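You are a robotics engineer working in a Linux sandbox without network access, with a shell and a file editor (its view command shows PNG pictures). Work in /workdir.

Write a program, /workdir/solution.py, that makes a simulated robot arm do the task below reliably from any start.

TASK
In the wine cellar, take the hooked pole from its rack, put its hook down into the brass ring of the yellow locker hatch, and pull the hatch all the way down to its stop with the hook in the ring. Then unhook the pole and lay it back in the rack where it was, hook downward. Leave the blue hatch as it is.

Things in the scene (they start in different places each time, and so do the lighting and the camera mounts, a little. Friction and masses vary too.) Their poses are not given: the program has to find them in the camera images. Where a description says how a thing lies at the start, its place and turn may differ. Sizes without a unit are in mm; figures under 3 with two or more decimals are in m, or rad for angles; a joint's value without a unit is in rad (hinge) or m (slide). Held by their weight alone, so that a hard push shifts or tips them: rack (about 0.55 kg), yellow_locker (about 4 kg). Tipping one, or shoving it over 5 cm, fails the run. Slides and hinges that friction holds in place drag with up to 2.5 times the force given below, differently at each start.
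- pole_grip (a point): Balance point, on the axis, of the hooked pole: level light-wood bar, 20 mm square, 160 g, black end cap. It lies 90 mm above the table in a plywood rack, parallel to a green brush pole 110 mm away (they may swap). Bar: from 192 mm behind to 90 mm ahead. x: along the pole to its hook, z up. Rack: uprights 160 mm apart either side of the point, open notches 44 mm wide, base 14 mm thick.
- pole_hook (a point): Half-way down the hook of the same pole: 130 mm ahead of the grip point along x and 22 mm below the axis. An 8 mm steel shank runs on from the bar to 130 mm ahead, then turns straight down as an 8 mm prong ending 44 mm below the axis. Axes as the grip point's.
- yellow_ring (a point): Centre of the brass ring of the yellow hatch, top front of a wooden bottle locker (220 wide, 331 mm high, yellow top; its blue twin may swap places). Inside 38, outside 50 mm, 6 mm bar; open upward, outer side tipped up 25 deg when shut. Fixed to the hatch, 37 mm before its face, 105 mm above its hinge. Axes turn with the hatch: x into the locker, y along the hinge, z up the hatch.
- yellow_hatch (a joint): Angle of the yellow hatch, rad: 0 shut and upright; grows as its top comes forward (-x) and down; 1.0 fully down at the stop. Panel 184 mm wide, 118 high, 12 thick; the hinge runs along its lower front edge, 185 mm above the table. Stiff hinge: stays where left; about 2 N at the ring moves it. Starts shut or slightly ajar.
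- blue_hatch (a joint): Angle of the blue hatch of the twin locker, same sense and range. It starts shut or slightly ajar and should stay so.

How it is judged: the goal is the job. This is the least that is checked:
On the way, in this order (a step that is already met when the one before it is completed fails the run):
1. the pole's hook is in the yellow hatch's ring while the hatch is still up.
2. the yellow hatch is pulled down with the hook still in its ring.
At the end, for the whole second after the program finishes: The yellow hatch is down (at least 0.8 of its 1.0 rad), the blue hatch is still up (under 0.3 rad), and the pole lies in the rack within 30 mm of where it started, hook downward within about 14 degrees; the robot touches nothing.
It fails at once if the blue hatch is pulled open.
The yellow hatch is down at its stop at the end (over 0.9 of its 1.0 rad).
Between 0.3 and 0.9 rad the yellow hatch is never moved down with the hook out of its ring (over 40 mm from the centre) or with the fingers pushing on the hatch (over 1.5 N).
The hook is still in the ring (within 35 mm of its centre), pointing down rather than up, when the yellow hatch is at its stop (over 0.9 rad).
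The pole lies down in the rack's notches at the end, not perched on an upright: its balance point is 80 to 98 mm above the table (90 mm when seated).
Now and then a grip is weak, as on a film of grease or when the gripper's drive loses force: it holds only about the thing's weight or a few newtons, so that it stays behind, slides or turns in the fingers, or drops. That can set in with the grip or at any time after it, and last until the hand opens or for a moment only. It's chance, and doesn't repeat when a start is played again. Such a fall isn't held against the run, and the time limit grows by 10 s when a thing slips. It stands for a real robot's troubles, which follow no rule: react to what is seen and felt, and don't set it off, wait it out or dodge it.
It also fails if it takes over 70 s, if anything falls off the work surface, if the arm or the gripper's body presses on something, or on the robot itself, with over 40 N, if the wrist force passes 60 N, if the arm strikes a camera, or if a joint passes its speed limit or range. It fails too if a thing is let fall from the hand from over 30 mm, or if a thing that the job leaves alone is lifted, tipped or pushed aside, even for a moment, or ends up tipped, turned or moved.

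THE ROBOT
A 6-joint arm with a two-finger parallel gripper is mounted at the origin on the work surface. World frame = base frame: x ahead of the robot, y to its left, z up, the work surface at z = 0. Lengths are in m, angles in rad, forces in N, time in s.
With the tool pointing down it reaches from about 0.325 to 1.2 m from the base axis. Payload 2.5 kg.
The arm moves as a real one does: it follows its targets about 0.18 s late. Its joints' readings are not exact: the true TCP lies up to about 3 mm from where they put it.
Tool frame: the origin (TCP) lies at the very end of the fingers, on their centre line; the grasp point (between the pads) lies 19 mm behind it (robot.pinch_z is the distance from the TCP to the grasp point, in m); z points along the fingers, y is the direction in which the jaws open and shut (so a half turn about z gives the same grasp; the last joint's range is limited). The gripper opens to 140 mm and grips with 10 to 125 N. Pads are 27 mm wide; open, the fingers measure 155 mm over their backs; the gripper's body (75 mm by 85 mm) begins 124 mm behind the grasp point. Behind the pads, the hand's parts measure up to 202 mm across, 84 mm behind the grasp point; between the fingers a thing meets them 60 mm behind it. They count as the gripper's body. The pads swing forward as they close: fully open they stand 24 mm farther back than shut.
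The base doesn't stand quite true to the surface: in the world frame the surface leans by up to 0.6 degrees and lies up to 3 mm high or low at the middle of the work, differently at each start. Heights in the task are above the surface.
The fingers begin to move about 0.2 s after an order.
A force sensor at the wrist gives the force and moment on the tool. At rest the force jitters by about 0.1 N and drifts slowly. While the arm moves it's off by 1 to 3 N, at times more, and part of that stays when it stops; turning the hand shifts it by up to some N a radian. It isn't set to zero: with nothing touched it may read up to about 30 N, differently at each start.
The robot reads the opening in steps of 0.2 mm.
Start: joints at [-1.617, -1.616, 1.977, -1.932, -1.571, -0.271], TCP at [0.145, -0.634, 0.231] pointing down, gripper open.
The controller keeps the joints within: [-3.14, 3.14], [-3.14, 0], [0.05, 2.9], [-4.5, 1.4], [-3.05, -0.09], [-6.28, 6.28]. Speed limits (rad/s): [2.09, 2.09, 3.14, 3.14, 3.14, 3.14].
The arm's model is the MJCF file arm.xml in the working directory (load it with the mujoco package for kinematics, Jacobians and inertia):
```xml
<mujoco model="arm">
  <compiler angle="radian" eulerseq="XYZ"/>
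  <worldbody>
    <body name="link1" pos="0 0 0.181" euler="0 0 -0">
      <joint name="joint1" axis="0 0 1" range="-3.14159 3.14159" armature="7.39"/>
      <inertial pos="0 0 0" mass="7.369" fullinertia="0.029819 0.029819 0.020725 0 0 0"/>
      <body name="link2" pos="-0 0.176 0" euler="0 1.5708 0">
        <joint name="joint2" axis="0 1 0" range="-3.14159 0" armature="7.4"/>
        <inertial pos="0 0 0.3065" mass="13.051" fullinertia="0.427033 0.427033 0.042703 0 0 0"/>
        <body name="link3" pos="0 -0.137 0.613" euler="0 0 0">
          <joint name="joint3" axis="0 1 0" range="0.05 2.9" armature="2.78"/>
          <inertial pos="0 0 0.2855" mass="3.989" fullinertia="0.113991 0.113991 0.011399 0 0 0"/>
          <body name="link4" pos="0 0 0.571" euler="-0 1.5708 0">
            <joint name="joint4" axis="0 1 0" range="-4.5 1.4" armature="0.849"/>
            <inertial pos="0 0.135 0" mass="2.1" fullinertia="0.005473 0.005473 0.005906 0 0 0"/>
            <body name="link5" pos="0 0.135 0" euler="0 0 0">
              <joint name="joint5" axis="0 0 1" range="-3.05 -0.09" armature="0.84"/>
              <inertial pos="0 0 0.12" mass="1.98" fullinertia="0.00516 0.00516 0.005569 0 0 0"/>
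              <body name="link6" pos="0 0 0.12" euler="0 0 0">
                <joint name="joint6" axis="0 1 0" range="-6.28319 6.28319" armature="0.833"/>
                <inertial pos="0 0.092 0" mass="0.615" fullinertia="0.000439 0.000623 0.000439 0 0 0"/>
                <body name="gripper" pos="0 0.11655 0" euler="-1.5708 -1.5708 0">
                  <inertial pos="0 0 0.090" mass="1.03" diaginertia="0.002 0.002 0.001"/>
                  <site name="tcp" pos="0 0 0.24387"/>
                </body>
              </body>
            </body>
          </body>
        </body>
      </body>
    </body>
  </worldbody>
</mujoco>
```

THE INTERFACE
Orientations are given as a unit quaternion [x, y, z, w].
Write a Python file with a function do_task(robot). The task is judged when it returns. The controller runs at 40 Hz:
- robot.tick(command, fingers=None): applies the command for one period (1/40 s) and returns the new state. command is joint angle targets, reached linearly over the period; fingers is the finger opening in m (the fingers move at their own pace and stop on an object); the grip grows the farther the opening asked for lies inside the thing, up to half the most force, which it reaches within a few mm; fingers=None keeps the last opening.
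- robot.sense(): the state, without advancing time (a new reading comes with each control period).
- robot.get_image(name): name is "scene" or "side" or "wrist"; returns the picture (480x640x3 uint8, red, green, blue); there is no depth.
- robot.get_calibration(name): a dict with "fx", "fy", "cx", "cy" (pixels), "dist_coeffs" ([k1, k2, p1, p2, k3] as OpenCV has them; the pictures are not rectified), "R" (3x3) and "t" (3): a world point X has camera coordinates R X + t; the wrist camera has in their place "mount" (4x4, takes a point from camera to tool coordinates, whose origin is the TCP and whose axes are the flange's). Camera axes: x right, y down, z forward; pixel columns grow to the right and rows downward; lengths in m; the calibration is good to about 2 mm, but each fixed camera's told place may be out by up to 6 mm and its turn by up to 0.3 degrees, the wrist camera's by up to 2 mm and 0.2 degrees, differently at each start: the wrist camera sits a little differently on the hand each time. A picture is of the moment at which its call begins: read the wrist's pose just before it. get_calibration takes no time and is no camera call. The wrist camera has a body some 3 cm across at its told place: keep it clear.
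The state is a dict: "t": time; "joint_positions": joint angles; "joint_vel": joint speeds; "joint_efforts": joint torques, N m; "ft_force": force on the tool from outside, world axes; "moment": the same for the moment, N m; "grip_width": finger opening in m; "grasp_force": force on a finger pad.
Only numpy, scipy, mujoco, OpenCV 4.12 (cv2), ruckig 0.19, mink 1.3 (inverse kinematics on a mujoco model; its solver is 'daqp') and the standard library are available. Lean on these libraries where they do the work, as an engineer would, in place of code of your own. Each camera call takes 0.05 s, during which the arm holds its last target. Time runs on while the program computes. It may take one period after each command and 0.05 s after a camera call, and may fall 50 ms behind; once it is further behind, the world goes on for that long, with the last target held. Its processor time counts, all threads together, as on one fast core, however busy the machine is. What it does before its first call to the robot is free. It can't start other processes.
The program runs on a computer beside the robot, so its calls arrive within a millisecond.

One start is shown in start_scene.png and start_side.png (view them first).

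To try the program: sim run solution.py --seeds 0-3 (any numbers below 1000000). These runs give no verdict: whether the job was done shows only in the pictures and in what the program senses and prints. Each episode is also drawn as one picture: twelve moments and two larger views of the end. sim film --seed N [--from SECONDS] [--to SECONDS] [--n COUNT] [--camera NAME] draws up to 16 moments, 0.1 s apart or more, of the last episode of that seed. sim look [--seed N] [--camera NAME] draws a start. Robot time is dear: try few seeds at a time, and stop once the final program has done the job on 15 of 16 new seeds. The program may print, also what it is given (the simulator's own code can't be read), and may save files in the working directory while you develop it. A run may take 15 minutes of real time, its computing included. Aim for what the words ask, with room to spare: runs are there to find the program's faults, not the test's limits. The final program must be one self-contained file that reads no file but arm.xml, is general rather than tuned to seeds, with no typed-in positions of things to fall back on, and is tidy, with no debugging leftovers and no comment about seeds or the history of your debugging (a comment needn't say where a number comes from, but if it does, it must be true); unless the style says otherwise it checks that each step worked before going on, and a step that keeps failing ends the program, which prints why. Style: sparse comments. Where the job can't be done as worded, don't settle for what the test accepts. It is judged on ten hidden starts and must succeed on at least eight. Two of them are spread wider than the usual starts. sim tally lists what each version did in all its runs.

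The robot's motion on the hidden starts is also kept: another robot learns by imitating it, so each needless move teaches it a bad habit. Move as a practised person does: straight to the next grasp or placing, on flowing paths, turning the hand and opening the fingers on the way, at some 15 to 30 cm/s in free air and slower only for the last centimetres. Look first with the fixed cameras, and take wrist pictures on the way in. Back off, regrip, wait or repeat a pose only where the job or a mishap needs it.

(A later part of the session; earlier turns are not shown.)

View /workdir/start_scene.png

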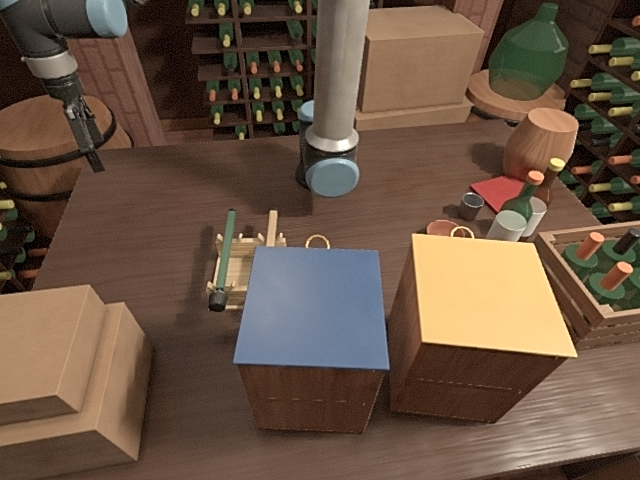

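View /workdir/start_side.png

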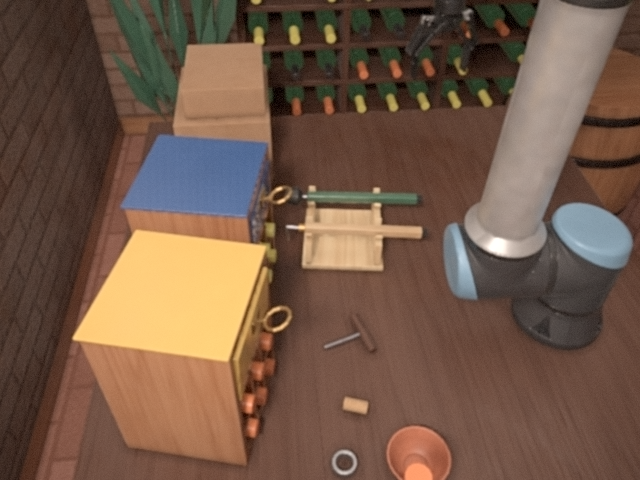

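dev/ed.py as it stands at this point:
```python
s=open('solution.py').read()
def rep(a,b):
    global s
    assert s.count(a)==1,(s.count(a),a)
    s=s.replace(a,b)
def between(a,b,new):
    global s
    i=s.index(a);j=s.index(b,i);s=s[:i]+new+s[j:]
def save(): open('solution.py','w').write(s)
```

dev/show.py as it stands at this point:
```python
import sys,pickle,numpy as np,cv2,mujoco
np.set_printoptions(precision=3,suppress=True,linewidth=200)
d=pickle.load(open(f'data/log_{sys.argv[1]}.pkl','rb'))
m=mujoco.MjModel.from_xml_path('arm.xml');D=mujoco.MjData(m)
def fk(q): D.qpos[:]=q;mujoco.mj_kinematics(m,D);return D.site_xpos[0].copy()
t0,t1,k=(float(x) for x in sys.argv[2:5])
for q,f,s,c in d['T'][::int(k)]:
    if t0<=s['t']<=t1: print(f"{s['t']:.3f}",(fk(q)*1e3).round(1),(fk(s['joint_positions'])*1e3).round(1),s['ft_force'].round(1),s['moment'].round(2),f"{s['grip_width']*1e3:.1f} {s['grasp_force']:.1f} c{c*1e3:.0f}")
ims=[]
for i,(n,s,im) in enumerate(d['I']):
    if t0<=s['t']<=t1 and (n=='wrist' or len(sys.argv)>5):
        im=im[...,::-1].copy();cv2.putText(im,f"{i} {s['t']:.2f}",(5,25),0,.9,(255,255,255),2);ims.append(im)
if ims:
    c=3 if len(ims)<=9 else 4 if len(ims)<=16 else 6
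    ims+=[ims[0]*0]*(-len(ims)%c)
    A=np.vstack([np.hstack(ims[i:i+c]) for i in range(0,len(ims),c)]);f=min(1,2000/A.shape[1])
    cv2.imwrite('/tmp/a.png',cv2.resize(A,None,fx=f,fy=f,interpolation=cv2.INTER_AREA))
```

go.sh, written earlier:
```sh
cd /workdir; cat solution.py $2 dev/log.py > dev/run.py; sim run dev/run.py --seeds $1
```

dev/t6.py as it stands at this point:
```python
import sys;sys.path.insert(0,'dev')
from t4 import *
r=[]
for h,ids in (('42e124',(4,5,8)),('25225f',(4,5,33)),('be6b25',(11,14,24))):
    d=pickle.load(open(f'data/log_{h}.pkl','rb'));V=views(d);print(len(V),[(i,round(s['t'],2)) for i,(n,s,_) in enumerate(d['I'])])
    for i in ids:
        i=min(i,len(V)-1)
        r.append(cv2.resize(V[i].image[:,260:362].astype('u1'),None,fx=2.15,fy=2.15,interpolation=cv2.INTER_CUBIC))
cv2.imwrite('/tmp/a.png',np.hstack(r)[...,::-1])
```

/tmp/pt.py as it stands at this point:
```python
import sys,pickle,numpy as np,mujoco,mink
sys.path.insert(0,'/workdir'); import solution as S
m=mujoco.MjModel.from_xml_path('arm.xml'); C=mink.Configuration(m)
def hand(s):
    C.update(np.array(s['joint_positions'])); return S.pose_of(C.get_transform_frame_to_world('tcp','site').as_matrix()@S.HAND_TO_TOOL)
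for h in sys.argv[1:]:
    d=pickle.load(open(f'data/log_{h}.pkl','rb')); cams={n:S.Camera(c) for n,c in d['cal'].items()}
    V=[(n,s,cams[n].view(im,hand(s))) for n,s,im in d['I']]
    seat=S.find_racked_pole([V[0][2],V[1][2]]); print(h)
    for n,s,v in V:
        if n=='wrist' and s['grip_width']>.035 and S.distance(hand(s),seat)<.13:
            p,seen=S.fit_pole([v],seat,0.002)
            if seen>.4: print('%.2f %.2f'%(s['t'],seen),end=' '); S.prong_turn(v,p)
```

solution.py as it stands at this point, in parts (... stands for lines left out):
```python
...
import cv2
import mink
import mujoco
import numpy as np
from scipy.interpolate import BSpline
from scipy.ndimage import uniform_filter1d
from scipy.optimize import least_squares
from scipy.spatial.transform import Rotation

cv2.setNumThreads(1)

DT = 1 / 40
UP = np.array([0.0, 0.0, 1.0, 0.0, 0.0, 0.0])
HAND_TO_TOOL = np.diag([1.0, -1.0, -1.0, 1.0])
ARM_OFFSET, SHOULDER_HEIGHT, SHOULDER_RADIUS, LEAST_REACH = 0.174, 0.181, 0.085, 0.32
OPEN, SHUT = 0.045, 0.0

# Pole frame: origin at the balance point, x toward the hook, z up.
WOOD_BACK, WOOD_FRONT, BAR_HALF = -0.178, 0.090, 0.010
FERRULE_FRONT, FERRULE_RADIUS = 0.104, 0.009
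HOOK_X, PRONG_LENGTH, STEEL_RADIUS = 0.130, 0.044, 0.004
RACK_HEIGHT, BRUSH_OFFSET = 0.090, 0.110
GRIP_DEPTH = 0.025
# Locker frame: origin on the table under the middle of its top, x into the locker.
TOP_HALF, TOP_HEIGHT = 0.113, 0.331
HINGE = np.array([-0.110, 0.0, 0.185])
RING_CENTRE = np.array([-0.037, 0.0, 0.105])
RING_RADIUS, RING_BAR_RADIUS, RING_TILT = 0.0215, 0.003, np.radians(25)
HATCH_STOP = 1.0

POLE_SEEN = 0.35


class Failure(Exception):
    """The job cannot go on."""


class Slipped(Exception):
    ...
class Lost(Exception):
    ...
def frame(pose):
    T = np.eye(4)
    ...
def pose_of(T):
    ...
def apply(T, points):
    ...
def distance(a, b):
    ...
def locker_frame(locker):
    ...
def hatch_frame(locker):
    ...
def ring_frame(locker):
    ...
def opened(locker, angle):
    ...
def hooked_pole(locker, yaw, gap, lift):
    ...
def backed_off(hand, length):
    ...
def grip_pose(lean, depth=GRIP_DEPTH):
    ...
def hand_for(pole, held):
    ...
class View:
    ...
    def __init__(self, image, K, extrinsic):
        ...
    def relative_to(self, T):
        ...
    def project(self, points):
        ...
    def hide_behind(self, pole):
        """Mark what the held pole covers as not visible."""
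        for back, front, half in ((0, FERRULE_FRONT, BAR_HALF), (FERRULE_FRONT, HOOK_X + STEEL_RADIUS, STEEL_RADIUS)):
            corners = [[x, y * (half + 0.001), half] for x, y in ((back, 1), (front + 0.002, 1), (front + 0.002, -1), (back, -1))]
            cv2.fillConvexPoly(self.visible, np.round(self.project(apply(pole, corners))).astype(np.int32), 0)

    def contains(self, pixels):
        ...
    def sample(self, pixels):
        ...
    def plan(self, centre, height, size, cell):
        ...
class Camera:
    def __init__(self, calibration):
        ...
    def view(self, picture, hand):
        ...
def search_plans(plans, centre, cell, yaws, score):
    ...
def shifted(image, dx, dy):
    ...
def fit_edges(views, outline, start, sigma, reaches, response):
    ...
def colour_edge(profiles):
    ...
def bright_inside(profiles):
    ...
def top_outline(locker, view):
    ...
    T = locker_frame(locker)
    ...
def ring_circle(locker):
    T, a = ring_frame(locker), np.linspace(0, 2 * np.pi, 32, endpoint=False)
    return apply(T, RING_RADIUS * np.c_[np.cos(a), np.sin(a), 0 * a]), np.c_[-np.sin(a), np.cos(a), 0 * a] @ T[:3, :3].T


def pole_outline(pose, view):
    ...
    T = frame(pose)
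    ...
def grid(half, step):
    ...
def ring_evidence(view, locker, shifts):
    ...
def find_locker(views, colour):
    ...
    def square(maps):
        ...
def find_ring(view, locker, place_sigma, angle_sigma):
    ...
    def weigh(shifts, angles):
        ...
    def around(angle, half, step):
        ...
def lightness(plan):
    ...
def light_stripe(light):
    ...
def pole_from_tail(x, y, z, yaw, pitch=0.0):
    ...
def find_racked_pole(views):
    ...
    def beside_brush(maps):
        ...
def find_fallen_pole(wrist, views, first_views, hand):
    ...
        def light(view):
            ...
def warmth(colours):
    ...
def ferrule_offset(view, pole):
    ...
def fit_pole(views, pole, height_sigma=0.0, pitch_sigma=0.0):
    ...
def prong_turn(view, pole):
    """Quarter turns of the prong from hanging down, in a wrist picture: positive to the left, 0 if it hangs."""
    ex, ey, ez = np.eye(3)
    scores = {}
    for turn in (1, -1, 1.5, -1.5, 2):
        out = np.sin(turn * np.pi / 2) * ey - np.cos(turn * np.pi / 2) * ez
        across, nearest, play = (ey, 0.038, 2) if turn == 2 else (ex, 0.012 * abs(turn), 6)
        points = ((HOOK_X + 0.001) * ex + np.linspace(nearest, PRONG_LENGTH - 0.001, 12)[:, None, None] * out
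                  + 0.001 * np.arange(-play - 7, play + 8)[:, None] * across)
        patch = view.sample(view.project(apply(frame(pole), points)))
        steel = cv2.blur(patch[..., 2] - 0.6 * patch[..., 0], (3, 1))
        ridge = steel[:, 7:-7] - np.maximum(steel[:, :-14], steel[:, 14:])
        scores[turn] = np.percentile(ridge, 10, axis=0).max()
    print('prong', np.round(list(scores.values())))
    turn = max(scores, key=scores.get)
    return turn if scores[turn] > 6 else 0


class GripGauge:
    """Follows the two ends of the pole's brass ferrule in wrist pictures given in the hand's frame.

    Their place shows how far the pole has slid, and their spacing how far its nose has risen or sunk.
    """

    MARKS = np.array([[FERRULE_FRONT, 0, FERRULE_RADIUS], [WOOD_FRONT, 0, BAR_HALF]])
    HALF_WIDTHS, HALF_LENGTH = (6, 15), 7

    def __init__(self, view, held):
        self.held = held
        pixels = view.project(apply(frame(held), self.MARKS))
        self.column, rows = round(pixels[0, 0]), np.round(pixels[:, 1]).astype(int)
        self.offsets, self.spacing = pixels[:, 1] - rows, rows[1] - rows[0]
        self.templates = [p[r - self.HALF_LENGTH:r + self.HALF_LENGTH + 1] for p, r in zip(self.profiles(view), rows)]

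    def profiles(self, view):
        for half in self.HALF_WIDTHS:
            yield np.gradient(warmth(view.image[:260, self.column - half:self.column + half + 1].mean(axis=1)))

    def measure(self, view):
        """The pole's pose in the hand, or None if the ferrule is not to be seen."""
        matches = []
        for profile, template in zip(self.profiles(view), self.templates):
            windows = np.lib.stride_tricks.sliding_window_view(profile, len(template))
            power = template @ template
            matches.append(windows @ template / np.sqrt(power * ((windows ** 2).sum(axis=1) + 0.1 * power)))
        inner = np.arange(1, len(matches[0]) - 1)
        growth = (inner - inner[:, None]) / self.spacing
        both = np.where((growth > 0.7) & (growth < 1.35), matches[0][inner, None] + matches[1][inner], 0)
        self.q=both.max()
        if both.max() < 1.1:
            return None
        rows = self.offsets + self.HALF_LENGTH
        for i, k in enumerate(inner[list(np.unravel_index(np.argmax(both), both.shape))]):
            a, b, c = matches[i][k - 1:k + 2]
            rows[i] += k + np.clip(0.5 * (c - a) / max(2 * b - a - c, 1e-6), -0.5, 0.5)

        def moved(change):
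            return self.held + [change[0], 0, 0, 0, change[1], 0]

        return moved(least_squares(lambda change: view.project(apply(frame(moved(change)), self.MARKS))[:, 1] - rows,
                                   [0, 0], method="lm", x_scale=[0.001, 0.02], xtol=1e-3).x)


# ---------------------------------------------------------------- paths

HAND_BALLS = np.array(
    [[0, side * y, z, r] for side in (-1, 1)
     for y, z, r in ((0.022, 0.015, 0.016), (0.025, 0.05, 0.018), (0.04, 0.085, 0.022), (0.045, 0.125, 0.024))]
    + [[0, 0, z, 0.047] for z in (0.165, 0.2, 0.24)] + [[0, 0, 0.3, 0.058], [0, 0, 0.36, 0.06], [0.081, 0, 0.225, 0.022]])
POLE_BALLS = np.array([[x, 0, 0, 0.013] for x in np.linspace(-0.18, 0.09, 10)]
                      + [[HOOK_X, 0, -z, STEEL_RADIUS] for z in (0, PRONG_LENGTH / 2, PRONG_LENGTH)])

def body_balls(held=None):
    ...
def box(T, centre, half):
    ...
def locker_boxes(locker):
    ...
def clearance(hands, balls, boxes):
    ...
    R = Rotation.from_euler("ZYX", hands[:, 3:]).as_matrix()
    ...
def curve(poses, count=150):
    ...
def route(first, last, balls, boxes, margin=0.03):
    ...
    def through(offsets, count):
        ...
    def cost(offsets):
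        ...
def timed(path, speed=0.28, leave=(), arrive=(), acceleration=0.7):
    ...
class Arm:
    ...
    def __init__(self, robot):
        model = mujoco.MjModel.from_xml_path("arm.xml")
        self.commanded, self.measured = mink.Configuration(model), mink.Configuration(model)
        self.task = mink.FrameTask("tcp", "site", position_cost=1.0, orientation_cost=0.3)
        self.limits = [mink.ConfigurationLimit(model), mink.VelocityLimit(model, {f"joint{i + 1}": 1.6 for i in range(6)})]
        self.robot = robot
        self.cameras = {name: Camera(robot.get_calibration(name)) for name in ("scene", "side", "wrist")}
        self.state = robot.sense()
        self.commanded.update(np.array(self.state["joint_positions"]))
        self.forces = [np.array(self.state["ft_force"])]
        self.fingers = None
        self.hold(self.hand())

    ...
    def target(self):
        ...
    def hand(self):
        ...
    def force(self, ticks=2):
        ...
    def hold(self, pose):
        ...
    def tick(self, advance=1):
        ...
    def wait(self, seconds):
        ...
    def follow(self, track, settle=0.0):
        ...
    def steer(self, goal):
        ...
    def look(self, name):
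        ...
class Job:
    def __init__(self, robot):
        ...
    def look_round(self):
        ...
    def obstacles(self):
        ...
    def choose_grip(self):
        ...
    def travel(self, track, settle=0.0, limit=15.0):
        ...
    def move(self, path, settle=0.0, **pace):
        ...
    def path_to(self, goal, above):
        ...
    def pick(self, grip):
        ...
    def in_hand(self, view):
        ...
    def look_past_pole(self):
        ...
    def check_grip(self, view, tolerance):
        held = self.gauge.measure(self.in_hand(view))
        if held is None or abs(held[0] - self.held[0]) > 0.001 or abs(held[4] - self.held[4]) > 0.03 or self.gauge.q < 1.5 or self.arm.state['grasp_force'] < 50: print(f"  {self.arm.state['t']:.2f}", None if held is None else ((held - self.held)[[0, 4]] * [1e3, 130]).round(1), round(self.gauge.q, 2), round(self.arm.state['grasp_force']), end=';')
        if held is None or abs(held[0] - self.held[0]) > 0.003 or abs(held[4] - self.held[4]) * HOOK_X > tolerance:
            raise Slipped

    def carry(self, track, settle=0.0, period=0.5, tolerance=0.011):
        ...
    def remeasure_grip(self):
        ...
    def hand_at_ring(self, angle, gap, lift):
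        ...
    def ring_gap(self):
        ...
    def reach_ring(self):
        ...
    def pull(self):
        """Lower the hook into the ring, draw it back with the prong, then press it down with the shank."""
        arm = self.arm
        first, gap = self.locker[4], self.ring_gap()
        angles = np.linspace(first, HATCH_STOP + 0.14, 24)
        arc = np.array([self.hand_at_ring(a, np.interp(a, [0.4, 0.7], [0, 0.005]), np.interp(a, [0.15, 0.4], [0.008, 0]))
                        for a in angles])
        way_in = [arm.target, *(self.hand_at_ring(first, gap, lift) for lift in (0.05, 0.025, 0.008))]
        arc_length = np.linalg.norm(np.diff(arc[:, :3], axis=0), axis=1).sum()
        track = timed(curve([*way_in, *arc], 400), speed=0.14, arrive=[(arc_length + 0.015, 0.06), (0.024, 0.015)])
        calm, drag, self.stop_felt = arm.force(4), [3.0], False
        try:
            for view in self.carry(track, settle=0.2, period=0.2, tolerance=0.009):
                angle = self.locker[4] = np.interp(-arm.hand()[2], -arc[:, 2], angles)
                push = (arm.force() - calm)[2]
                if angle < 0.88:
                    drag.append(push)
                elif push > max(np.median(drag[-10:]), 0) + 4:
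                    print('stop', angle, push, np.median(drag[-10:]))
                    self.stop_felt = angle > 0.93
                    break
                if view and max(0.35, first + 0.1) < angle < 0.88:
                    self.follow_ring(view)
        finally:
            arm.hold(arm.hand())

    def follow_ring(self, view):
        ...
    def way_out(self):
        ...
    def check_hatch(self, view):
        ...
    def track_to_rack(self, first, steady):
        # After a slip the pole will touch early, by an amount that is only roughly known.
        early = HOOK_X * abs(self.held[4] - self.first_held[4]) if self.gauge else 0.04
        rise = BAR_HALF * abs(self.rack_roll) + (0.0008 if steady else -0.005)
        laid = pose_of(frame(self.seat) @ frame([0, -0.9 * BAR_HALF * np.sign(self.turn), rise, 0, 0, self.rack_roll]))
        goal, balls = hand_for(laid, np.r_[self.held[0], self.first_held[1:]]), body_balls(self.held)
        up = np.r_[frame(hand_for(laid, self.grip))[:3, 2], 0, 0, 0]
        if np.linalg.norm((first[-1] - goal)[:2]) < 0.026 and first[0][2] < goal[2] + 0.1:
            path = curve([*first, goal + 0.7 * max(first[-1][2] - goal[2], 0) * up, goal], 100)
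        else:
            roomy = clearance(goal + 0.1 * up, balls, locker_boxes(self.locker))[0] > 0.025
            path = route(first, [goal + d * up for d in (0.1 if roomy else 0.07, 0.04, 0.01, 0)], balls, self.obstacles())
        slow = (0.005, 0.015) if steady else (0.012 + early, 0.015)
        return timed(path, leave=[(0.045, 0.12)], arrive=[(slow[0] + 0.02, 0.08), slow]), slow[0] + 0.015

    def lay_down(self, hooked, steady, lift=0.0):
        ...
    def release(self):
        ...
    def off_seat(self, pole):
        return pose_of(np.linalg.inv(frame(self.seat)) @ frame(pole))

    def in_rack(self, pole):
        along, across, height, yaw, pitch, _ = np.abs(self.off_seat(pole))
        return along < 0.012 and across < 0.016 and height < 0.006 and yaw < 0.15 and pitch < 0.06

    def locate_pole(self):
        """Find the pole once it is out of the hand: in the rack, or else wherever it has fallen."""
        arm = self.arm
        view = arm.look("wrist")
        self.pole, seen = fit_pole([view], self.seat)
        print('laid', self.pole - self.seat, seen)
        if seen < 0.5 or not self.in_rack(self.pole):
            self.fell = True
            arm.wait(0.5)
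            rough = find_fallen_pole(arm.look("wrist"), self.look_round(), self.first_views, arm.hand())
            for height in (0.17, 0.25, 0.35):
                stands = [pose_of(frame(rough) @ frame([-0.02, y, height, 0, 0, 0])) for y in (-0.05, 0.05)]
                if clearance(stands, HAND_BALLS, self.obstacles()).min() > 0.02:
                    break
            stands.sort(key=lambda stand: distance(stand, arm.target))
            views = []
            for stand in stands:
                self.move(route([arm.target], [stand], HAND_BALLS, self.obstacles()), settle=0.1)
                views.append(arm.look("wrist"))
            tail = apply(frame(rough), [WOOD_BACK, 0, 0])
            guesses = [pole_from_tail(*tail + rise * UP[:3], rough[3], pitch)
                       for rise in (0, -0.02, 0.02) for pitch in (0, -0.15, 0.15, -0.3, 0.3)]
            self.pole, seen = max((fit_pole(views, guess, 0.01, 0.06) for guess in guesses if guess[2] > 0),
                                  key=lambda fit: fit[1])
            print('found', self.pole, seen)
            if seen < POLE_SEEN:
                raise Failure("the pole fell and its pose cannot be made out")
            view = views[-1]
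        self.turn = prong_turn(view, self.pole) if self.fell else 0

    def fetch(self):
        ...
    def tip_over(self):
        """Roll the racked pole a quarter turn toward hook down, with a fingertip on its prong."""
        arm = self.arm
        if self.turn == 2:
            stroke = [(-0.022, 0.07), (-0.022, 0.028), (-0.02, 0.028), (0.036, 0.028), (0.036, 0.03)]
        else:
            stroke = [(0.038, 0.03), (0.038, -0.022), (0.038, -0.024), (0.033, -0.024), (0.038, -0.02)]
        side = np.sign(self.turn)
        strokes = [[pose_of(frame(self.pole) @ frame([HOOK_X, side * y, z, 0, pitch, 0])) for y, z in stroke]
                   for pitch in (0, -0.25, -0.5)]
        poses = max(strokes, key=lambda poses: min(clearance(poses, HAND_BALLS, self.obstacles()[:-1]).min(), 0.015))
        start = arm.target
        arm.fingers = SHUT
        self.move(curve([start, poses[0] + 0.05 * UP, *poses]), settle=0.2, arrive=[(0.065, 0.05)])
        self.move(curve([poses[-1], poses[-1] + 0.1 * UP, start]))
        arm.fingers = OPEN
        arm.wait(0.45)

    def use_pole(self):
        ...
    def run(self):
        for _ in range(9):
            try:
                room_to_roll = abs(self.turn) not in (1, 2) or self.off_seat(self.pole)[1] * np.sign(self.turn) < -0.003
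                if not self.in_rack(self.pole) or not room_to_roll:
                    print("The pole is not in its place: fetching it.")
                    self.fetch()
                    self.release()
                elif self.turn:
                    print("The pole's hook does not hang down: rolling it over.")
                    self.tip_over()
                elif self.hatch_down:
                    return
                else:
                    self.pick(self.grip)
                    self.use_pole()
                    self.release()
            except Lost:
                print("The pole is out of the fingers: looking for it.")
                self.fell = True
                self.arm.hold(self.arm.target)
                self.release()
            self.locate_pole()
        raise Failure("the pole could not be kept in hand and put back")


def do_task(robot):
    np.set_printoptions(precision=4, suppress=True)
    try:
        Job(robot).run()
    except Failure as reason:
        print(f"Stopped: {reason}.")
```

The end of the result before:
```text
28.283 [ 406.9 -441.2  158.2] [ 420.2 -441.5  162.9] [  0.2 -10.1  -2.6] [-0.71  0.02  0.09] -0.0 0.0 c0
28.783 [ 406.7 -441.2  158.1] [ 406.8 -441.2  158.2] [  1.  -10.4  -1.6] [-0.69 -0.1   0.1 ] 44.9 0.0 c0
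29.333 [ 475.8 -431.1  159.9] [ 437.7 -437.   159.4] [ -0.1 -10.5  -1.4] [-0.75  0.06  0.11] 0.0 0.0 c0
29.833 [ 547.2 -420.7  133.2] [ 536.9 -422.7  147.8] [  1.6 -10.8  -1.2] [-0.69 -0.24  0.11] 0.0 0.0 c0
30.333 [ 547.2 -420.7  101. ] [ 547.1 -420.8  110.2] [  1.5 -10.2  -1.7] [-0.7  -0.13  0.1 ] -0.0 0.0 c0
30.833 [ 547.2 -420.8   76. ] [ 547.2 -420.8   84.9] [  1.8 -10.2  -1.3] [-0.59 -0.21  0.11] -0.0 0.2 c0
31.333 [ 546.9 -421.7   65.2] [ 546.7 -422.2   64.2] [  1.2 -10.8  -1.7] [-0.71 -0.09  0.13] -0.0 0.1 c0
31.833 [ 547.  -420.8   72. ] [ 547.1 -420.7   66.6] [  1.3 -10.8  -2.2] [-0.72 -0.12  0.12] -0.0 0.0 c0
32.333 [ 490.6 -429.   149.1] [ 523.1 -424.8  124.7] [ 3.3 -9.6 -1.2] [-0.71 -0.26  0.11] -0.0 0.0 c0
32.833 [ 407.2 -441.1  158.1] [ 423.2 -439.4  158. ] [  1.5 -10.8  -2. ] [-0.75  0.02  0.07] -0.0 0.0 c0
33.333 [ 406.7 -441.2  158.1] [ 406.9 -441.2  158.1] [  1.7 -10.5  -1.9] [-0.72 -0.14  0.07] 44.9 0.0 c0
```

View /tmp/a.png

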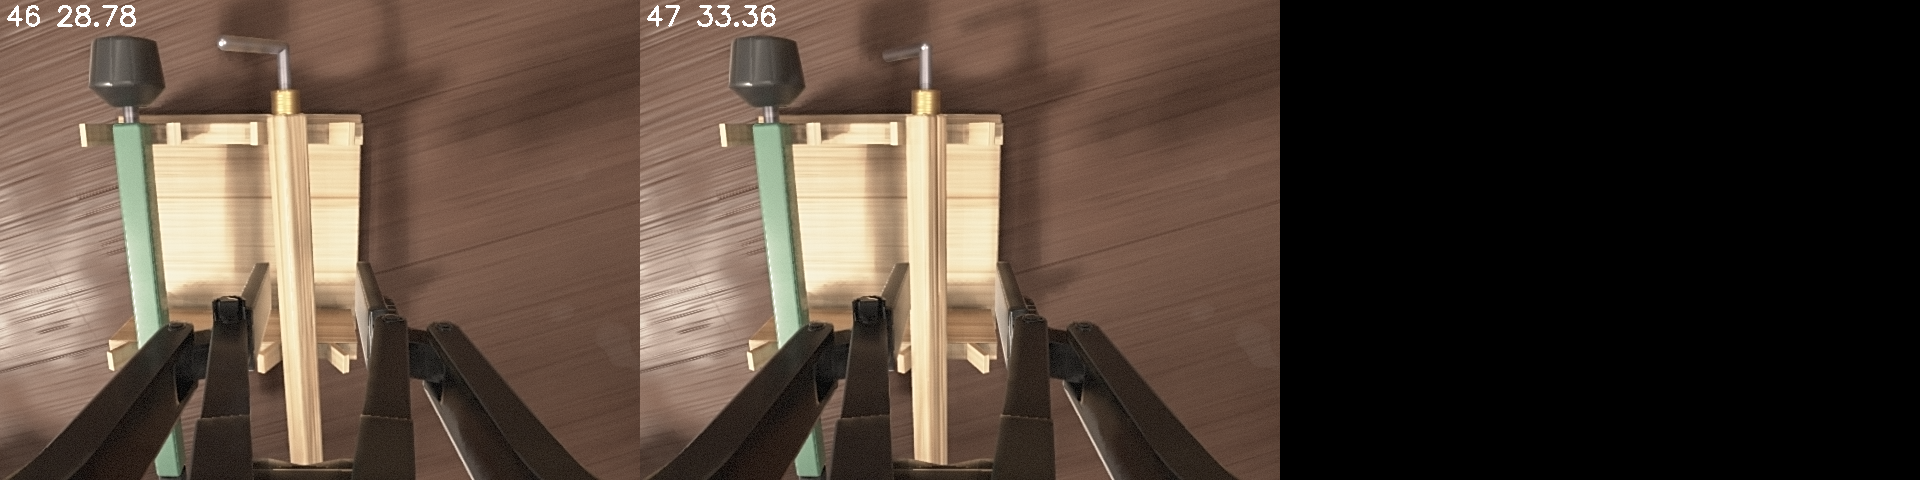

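```bash
cd /workdir; python - <<'E'
import sys; sys.path.insert(0,'dev')
import ed
ed.rep("for turn in (1, -1, 1.5, -1.5, 2):","for turn in (0.5, -0.5, 1, -1, 1.5, -1.5, 2):")
ed.rep("(ex, 0.012 * abs(turn), 6)","(ex, 0.012 if turn % 1 == 0 else 0.018, 6)")
ed.save()
E
python /tmp/pt.py 86249a 25225f d52b83 42e124 8f7ec0 42e3a7 21054c d404d8; python - <<'E'
import pickle,cv2
d=pickle.load(open('/workdir/data/log_86249a.pkl','rb'))
im=d['I'][47][2]
cv2.imwrite('/tmp/a.png',cv2.resize(im[10:170,200:380,::-1],None,fx=5,fy=5,interpolation=cv2.INTER_CUBIC))
print(im[42:68:2,262])
E
```

View /tmp/a.png

```text
pole score 3.095456600189209
86249a
1.95 0.90 prong [-0. -0. -1. -1. -0. -1. -1.]
2.30 0.78 prong [ 0.  0. -0. -0. -0. -2.  0.]
28.78 0.91 prong [ 1. -1.  9. -1. 15. -0. -2.]
pole score 3.061263084411621
25225f
2.55 1.00 prong [-1.  1. -1.  0. -0.  0. -0.]
2.90 0.92 prong [-1. -0. -1. -1. -0. -0. -1.]
16.04 0.91 prong [-1. 39. -1. 42. -0. 36. -1.]
20.37 0.96 prong [-1. -0. -1. -0.  0. -1. -2.]
20.47 0.94 prong [-1.  0. -1. -0.  0. -0. -2.]
20.77 0.95 prong [-1. -0. -1. -0.  0. -0. -1.]
32.54 0.77 prong [-1.  1. -0.  0. -0. -1.  0.]
pole score 1.437838077545166
d52b83
2.56 0.79 prong [-3. -1. -2. -1. -2. -1. -2.]
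2.93 0.73 prong [-3. -1. -4. -2. -3. -2. -5.]
19.32 0.95 prong [ -3.  30.  -3.  35.  -3.  31. -13.]
23.85 0.80 prong [-2. -1. -3. -2. -1. -2.  1.]
23.95 0.77 prong [-2. -1. -3. -2. -0. -2.  1.]
24.27 0.72 prong [-1. -1. -3. -2.  0. -2.  1.]
35.03 0.64 prong [-3. -0. -3. -2. -2. -2. -2.]
pole score 2.3854169845581055
42e124
2.21 0.94 prong [-2.  1. -3. -2.  1. -2. -3.]
2.56 0.97 prong [-3.  0. -2. -1. -1. -1. -5.]
6.24 0.98 prong [-4.  1. -2. -1. -2. -1.  1.]
6.34 0.96 prong [-3.  0. -2. -1. -1. -1.  0.]
6.67 0.86 prong [-3.  1. -3. -0. -1. -1.  0.]
18.50 0.85 prong [-4.  0. -2. -1.  0. -1. -6.]
pole score 2.500842571258545
8f7ec0
2.42 0.97 prong [-1. -0. -1.  0. -1. -0. -0.]
2.83 0.74 prong [-1. -0. -1. -0.  0. -1.  1.]
13.60 0.72 prong [-1.  1. -1. -0. -1. -1. -3.]
pole score 2.65590238571167
42e3a7
2.48 0.88 prong [-2. -2. -1. -2. -0. -1. -6.]
2.86 0.64 prong [-3. -2. -2. -2. -1. -2.  2.]
16.38 0.67 prong [-2. -2. -2. -3. -2. -2. -5.]
pole score 2.3282952308654785
21054c
2.91 0.94 prong [-4. -1. -4. -2. -2. -2. -3.]
3.28 0.87 prong [-3. -1. -3. -3. -2. -1.  0.]
13.88 0.80 prong [-3. -1. -3. -2. -3. -2.  1.]
pole score 1.2148103713989258
d404d8
2.23 0.68 prong [-0. -9. -1. -7. -2. -1.  1.]
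2.58 0.73 prong [-1. -7. -1. -4. -2. -1.  1.]
14.30 0.69 prong [-0. -3. -3. -2. -3. -1. -2.]
[[ 83  61  49]
 [ 84  62  51]
 [ 87  67  57]
 [ 82  63  55]
 [ 94  76  69]
 [120 103  95]
 [116  98  89]
 [102  84  73]
 [117  97  84]
 [ 78  57  45]
 [ 81  59  47]
 [ 85  62  51]
 [ 91  68  56]]
```

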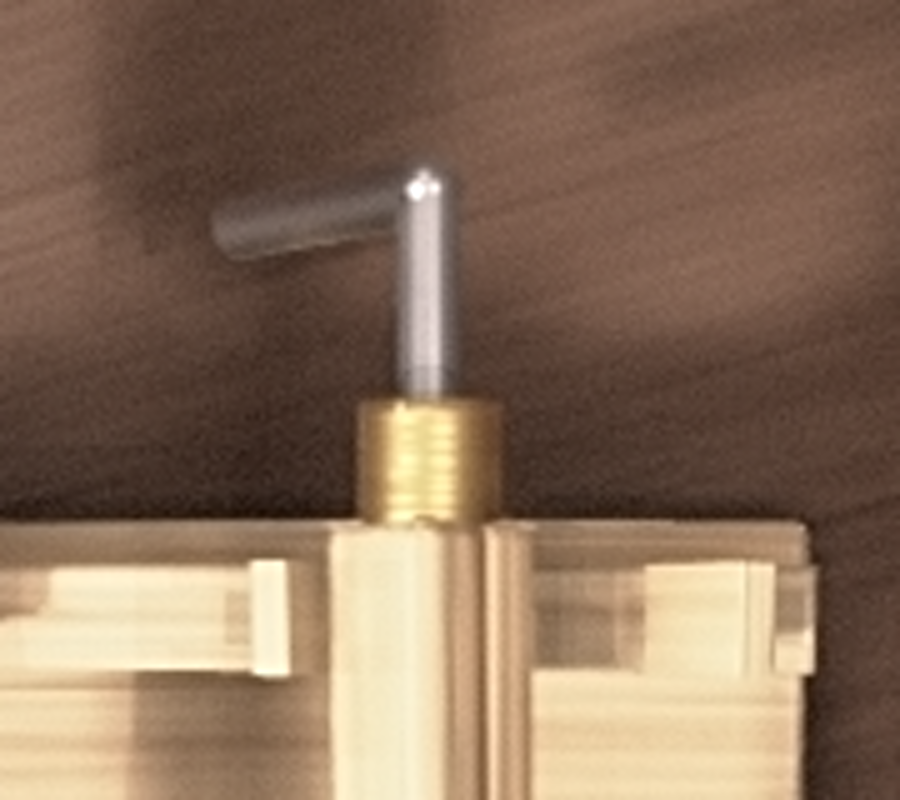

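```bash
cd /workdir; python - <<'E'
import sys; sys.path.insert(0,'dev')
import ed
ed.rep('''        else:
            stroke = [(0.038, 0.03), (0.038, -0.022), (0.038, -0.024), (0.033, -0.024), (0.038, -0.02)]
''','''        elif abs(self.turn) == 1:
            stroke = [(0.038, 0.03), (0.038, -0.022), (0.038, -0.024), (0.033, -0.024), (0.038, -0.02)]
        else:
            stroke = [(0.038, 0.03), (0.038, -0.035), (0.034, -0.04), (0.018, -0.04), (0.032, -0.036)]
''')
ed.rep("Roll the racked pole a quarter turn toward hook down","Roll the racked pole toward hook down")
ed.save()
E
sed -i 's/if seen>.4/if seen>.2/; s/<.13/<.15/' /tmp/pt.py; sed -i "s/p,seen=S.fit_pole(\[v\],seat,0.002)/p,seen=S.fit_pole([v],seat+([0.001,-0.005,-0.003,-0.061,0,0] if h=='86249a' else np.zeros(6)))/" /tmp/pt.py; python /tmp/pt.py 86249a; bash dev/go.sh 5 dev/inj.py 2>&1 | cut -c1-260 | tail -12;  python dev/show.py 86249a 28 60 40 | tail -1
```

View /tmp/a.png

```text
pole score 3.095456600189209
86249a
1.95 0.88 prong [-0. -0. -1. -1. -1. -1. -0.]
2.30 0.78 prong [ 0.  0. -1. -0. -1. -1.  0.]
24.03 0.67 prong [ 1.  0. -0. -0. -1. -1. 59.]
28.78 0.91 prong [-1. -1. 11. -1. 15. -1. -2.]
33.36 0.89 prong [12. -0. -1. -1. -1.  0. -1.]
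    The pole's hook does not hang down: rolling it over.
    laid [ 0.0022  0.0052 -0.      0.0415  0.      0.    ] 0.9142857142857143
    prong [-2. -1. 12. -1. 15.  0. -2.]
    The pole's hook does not hang down: rolling it over.
    laid [ 0.0017 -0.0015 -0.     -0.0161  0.      0.    ] 0.95
    prong [ 8. -1. -1. -1. -1. -1. -0.]
    The pole's hook does not hang down: rolling it over.
    laid [ 0.0018  0.0076 -0.     -0.0076  0.      0.    ] 0.8214285714285714
    prong [ 0. -1. -1. -1. -1. -1. -0.]
    log 86249a
seed 5 drawn, picture: /workdir/pics/film_36_5.png
1 run
37.800 [ 406.7 -441.2  158.4] [ 409.1 -441.4  158.2] [  1.1 -10.6  -1.8] [-0.72 -0.07  0.08] 0.0 0.0 c0
```

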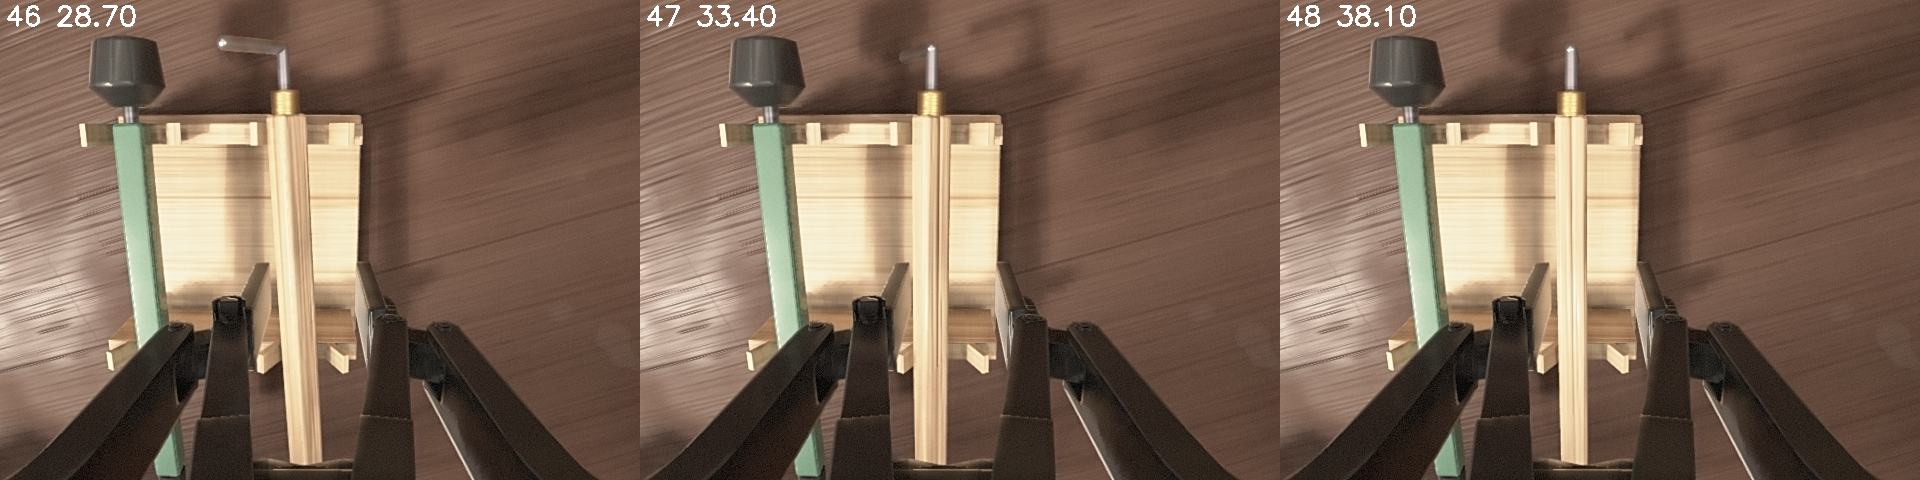

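```bash
cd /workdir; cp solution.py dev/with_prints.py; python - <<'E'
import sys,re; sys.path.insert(0,'dev')
import ed
from ed import rep
ed.s='\n'.join(l for l in ed.s.split('\n') if not re.match(r"\s*print\('",l) and 'self.q=' not in l and 'self.gauge.q' not in l and 'set_printoptions' not in l)
rep("scores[turn] > 6 else 0","scores[turn] > 5 else 0")
rep("POLE_SEEN = 0.35\n","# Share of the pole's outline that must lie on edges to trust a fit, and to take the pole as laid in its place.\nPOLE_SEEN, POLE_LAID = 0.35, 0.5\n")
rep("if seen < 0.5 or","if seen < POLE_LAID or")
rep("ARM_OFFSET, SHOULDER_HEIGHT, SHOULDER_RADIUS, LEAST_REACH = 0.174, 0.181, 0.085, 0.32","ARM_OFFSET, SHOULDER_RADIUS, LEAST_REACH = 0.174, 0.085, 0.32")
rep('''        for back, front, half in ((0, FERRULE_FRONT, BAR_HALF), (FERRULE_FRONT, HOOK_X + STEEL_RADIUS, STEEL_RADIUS)):
            corners = [[x, y * (half + 0.001), half] for x, y in ((back, 1), (front + 0.002, 1), (front + 0.002, -1), (back, -1))]
''','''        for back, front, half in ((0, FERRULE_FRONT, BAR_HALF), (FERRULE_FRONT, HOOK_X + STEEL_RADIUS, STEEL_RADIUS)):
            corners = [[x, side * (half + 0.001), half]
                       for x, side in ((back, 1), (front + 0.002, 1), (front + 0.002, -1), (back, -1))]
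''')
rep('''    return apply(T, RING_RADIUS * np.c_[np.cos(a), np.sin(a), 0 * a]), np.c_[-np.sin(a), np.cos(a), 0 * a] @ T[:3, :3].T
''','''    radial, tangents = np.c_[np.cos(a), np.sin(a), 0 * a], np.c_[-np.sin(a), np.cos(a), 0 * a]
    return apply(T, RING_RADIUS * radial), tangents @ T[:3, :3].T
''')
rep('''HAND_BALLS = np.array(''','''# The hand and the pole as balls (x, y, z, radius) in their own frames.
HAND_BALLS = np.array(''')
rep('''    + [[0, 0, z, 0.047] for z in (0.165, 0.2, 0.24)] + [[0, 0, 0.3, 0.058], [0, 0, 0.36, 0.06], [0.081, 0, 0.225, 0.022]])''',
'''    + [[0, 0, z, 0.047] for z in (0.165, 0.2, 0.24)]
    + [[0, 0, 0.3, 0.058], [0, 0, 0.36, 0.06], [0.081, 0, 0.225, 0.022]])''')
rep('''        self.limits = [mink.ConfigurationLimit(model), mink.VelocityLimit(model, {f"joint{i + 1}": 1.6 for i in range(6)})]''',
'''        speeds = {f"joint{i + 1}": 1.6 for i in range(6)}
        self.limits = [mink.ConfigurationLimit(model), mink.VelocityLimit(model, speeds)]''')
rep('''        arc = np.array([self.hand_at_ring(a, np.interp(a, [0.4, 0.7], [0, 0.005]), np.interp(a, [0.15, 0.4], [0.008, 0]))
                        for a in angles])
''','''        gaps, lifts = np.interp(angles, [0.4, 0.7], [0, 0.005]), np.interp(angles, [0.15, 0.4], [0.008, 0])
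        arc = np.array([self.hand_at_ring(*place) for place in zip(angles, gaps, lifts)])
''')
rep('''                room_to_roll = abs(self.turn) not in (1, 2) or self.off_seat(self.pole)[1] * np.sign(self.turn) < -0.003
                if not self.in_rack(self.pole) or not room_to_roll:''','''                if not self.in_rack(self.pole) or self.needs_room_to_roll():''')
rep('''    def locate_pole(self):''','''    def needs_room_to_roll(self):
        """A pole that lies flat on a wrong face must start from the far side of the notch."""
        return abs(self.turn) in (1, 2) and self.off_seat(self.pole)[1] * np.sign(self.turn) > -0.003

    def locate_pole(self):''')
rep('''        Job(robot).run()
''','''        Job(robot).run()
        print("Done: the yellow hatch is down and the pole is back in its rack.")
''')
ed.save()
E
grep -n "print(" solution.py; awk 'length>120{print FILENAME": "FNR": "length}' solution.py; python -m pyflakes solution.py 2>&1 | head; python - <<'E'
import re
s=open('/workdir/solution.py').read()
for n in set(re.findall(r'\b[A-Z_]{2,}\b',s))|set(re.findall(r'def (\w+)',s))|set(re.findall(r'self\.(\w+)',s)):
    if len(re.findall(r'\b'+n+r'\b',s))<2: print('once',n)
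E
grep -n '#' solution.py; wc -l solution.py; sim --help | head -30
```

```text
977:                print("The pole slipped in the fingers: taking it back to the rack for a new grip.")
989:                    print("The pole is not in its place: fetching it.")
993:                    print("The pole's hook does not hang down: rolling it over.")
1002:                print("The pole is out of the fingers: looking for it.")
1013:        print("Done: the yellow hatch is down and the pole is back in its rack.")
1015:        print(f"Stopped: {reason}.")
solution.py: 853: 122
once INTER_NEAREST
once TCP
once WARP_INVERSE_MAP
once do_task
23:# Pole frame: origin at the balance point, x toward the hook, z up.
30:# Locker frame: origin on the table under the middle of its top, x into the locker.
37:# Share of the pole's outline that must lie on edges to trust a fit, and to take the pole as laid in its place.
53:# ---------------------------------------------------------------- geometry
112:# ---------------------------------------------------------------- vision
468:# ---------------------------------------------------------------- paths
470:# The hand and the pole as balls (x, y, z, radius) in their own frames.
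563:# ---------------------------------------------------------------- arm
623:        # The target stands still for two ticks, so it leads by one before and catches up by one after.
631:# ---------------------------------------------------------------- the job
843:        # After a slip the pole will touch early, by an amount that is only roughly known.
1015 solution.py
usage: sim [-h] {run,look,film,tally} ...

positional arguments:
  {run,look,film,tally}

options:
  -h, --help            show this help message and exit
```

```bash
cd /workdir; python - <<'E'
import sys; sys.path.insert(0,'dev')
import ed
ed.rep('''            roomy = clearance(goal + 0.1 * up, balls, locker_boxes(self.locker))[0] > 0.025
            path = route(first, [goal + d * up for d in (0.1 if roomy else 0.07, 0.04, 0.01, 0)], balls, self.obstacles())''',
'''            above = 0.1 if clearance(goal + 0.1 * up, balls, locker_boxes(self.locker))[0] > 0.025 else 0.07
            path = route(first, [goal + d * up for d in (above, 0.04, 0.01, 0)], balls, self.obstacles())''')
ed.save()
E
md5sum solution.py; for s in 100 102 104 106; do sim run solution.py --seeds $s-$((s+1)) 2>&1 | cut -c1-220; done
```

```text
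1aff0bcce3f2c881344a4438c4bb0058  solution.py
seed 100: ran (16.64 s, 0.12 s of it while the program computed)
  peaks (forces smoothed over 0.04 s; joint_speed as a share of its limit): {'wrist_N': 8.32, 'joint_speed': 0.33}
  printed:
    Done: the yellow hatch is down and the pole is back in its rack.
seed 101: ran (18.36 s, 0.18 s of it while the program computed)
  peaks (forces smoothed over 0.04 s; joint_speed as a share of its limit): {'wrist_N': 10.09, 'joint_speed': 0.4}
  printed:
    Done: the yellow hatch is down and the pole is back in its rack.
seed 100 drawn, picture: /workdir/pics/film_38_100.png
seed 101 drawn, picture: /workdir/pics/film_38_101.png
2 run
seed 102: ran (17.27 s, 0.05 s of it while the program computed)
  peaks (forces smoothed over 0.04 s; joint_speed as a share of its limit): {'wrist_N': 16.36, 'joint_speed': 0.41}
  printed:
    Done: the yellow hatch is down and the pole is back in its rack.
seed 103: ran (15.27 s, 0.07 s of it while the program computed)
  peaks (forces smoothed over 0.04 s; joint_speed as a share of its limit): {'wrist_N': 9.22, 'joint_speed': 0.27}
  printed:
    Done: the yellow hatch is down and the pole is back in its rack.
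seed 102 drawn, picture: /workdir/pics/film_40_102.png
seed 103 drawn, picture: /workdir/pics/film_40_103.png
2 run
seed 104: ran (15.53 s, 0.23 s of it while the program computed)
  peaks (forces smoothed over 0.04 s; joint_speed as a share of its limit): {'wrist_N': 9.02, 'joint_speed': 0.25}
  printed:
    Done: the yellow hatch is down and the pole is back in its rack.
seed 105: ran (15.08 s, 0.16 s of it while the program computed)
  peaks (forces smoothed over 0.04 s; joint_speed as a share of its limit): {'wrist_N': 11.22, 'joint_speed': 0.24}
  printed:
    Done: the yellow hatch is down and the pole is back in its rack.
seed 104 drawn, picture: /workdir/pics/film_42_104.png
seed 105 drawn, picture: /workdir/pics/film_42_105.png
2 run
seed 106: ran (16.98 s, 0.28 s of it while the program computed)
  peaks (forces smoothed over 0.04 s; joint_speed as a share of its limit): {'wrist_N': 11.58, 'joint_speed': 0.4}
  printed:
    Done: the yellow hatch is down and the pole is back in its rack.
seed 107: ran (9.44 s, 0.17 s of it while the program computed)
  peaks (forces smoothed over 0.04 s; joint_speed as a share of its limit): {'wrist_N': 15.03, 'joint_speed': 0.29}
  printed:
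    Stopped: the hand ran into something.
seed 106 drawn, picture: /workdir/pics/film_44_106.png
seed 107 drawn, picture: /workdir/pics/film_44_107.png
2 run
```

View /workdir/pics/film_44_107.png

```bash
cd /workdir; sim film --seed 107 --from 6.3 --to 9.44 --n 12 --camera wrist; sim film --seed 107 --from 6.3 --to 9.44 --n 12 --camera side
```

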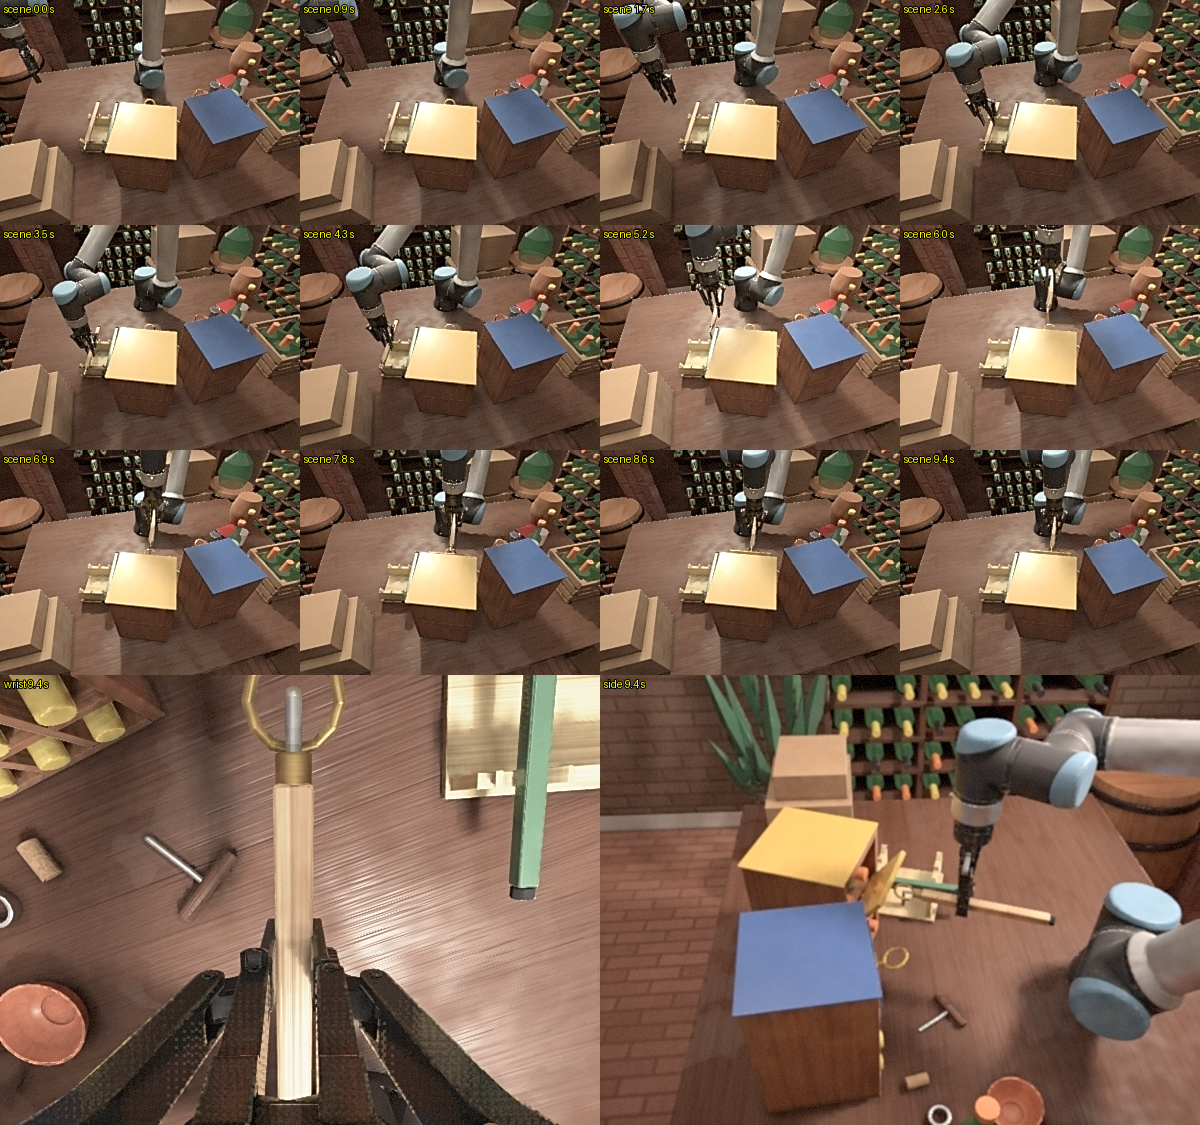

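```text
picture: /workdir/pics/part_1_107.png
picture: /workdir/pics/part_2_107.png
```

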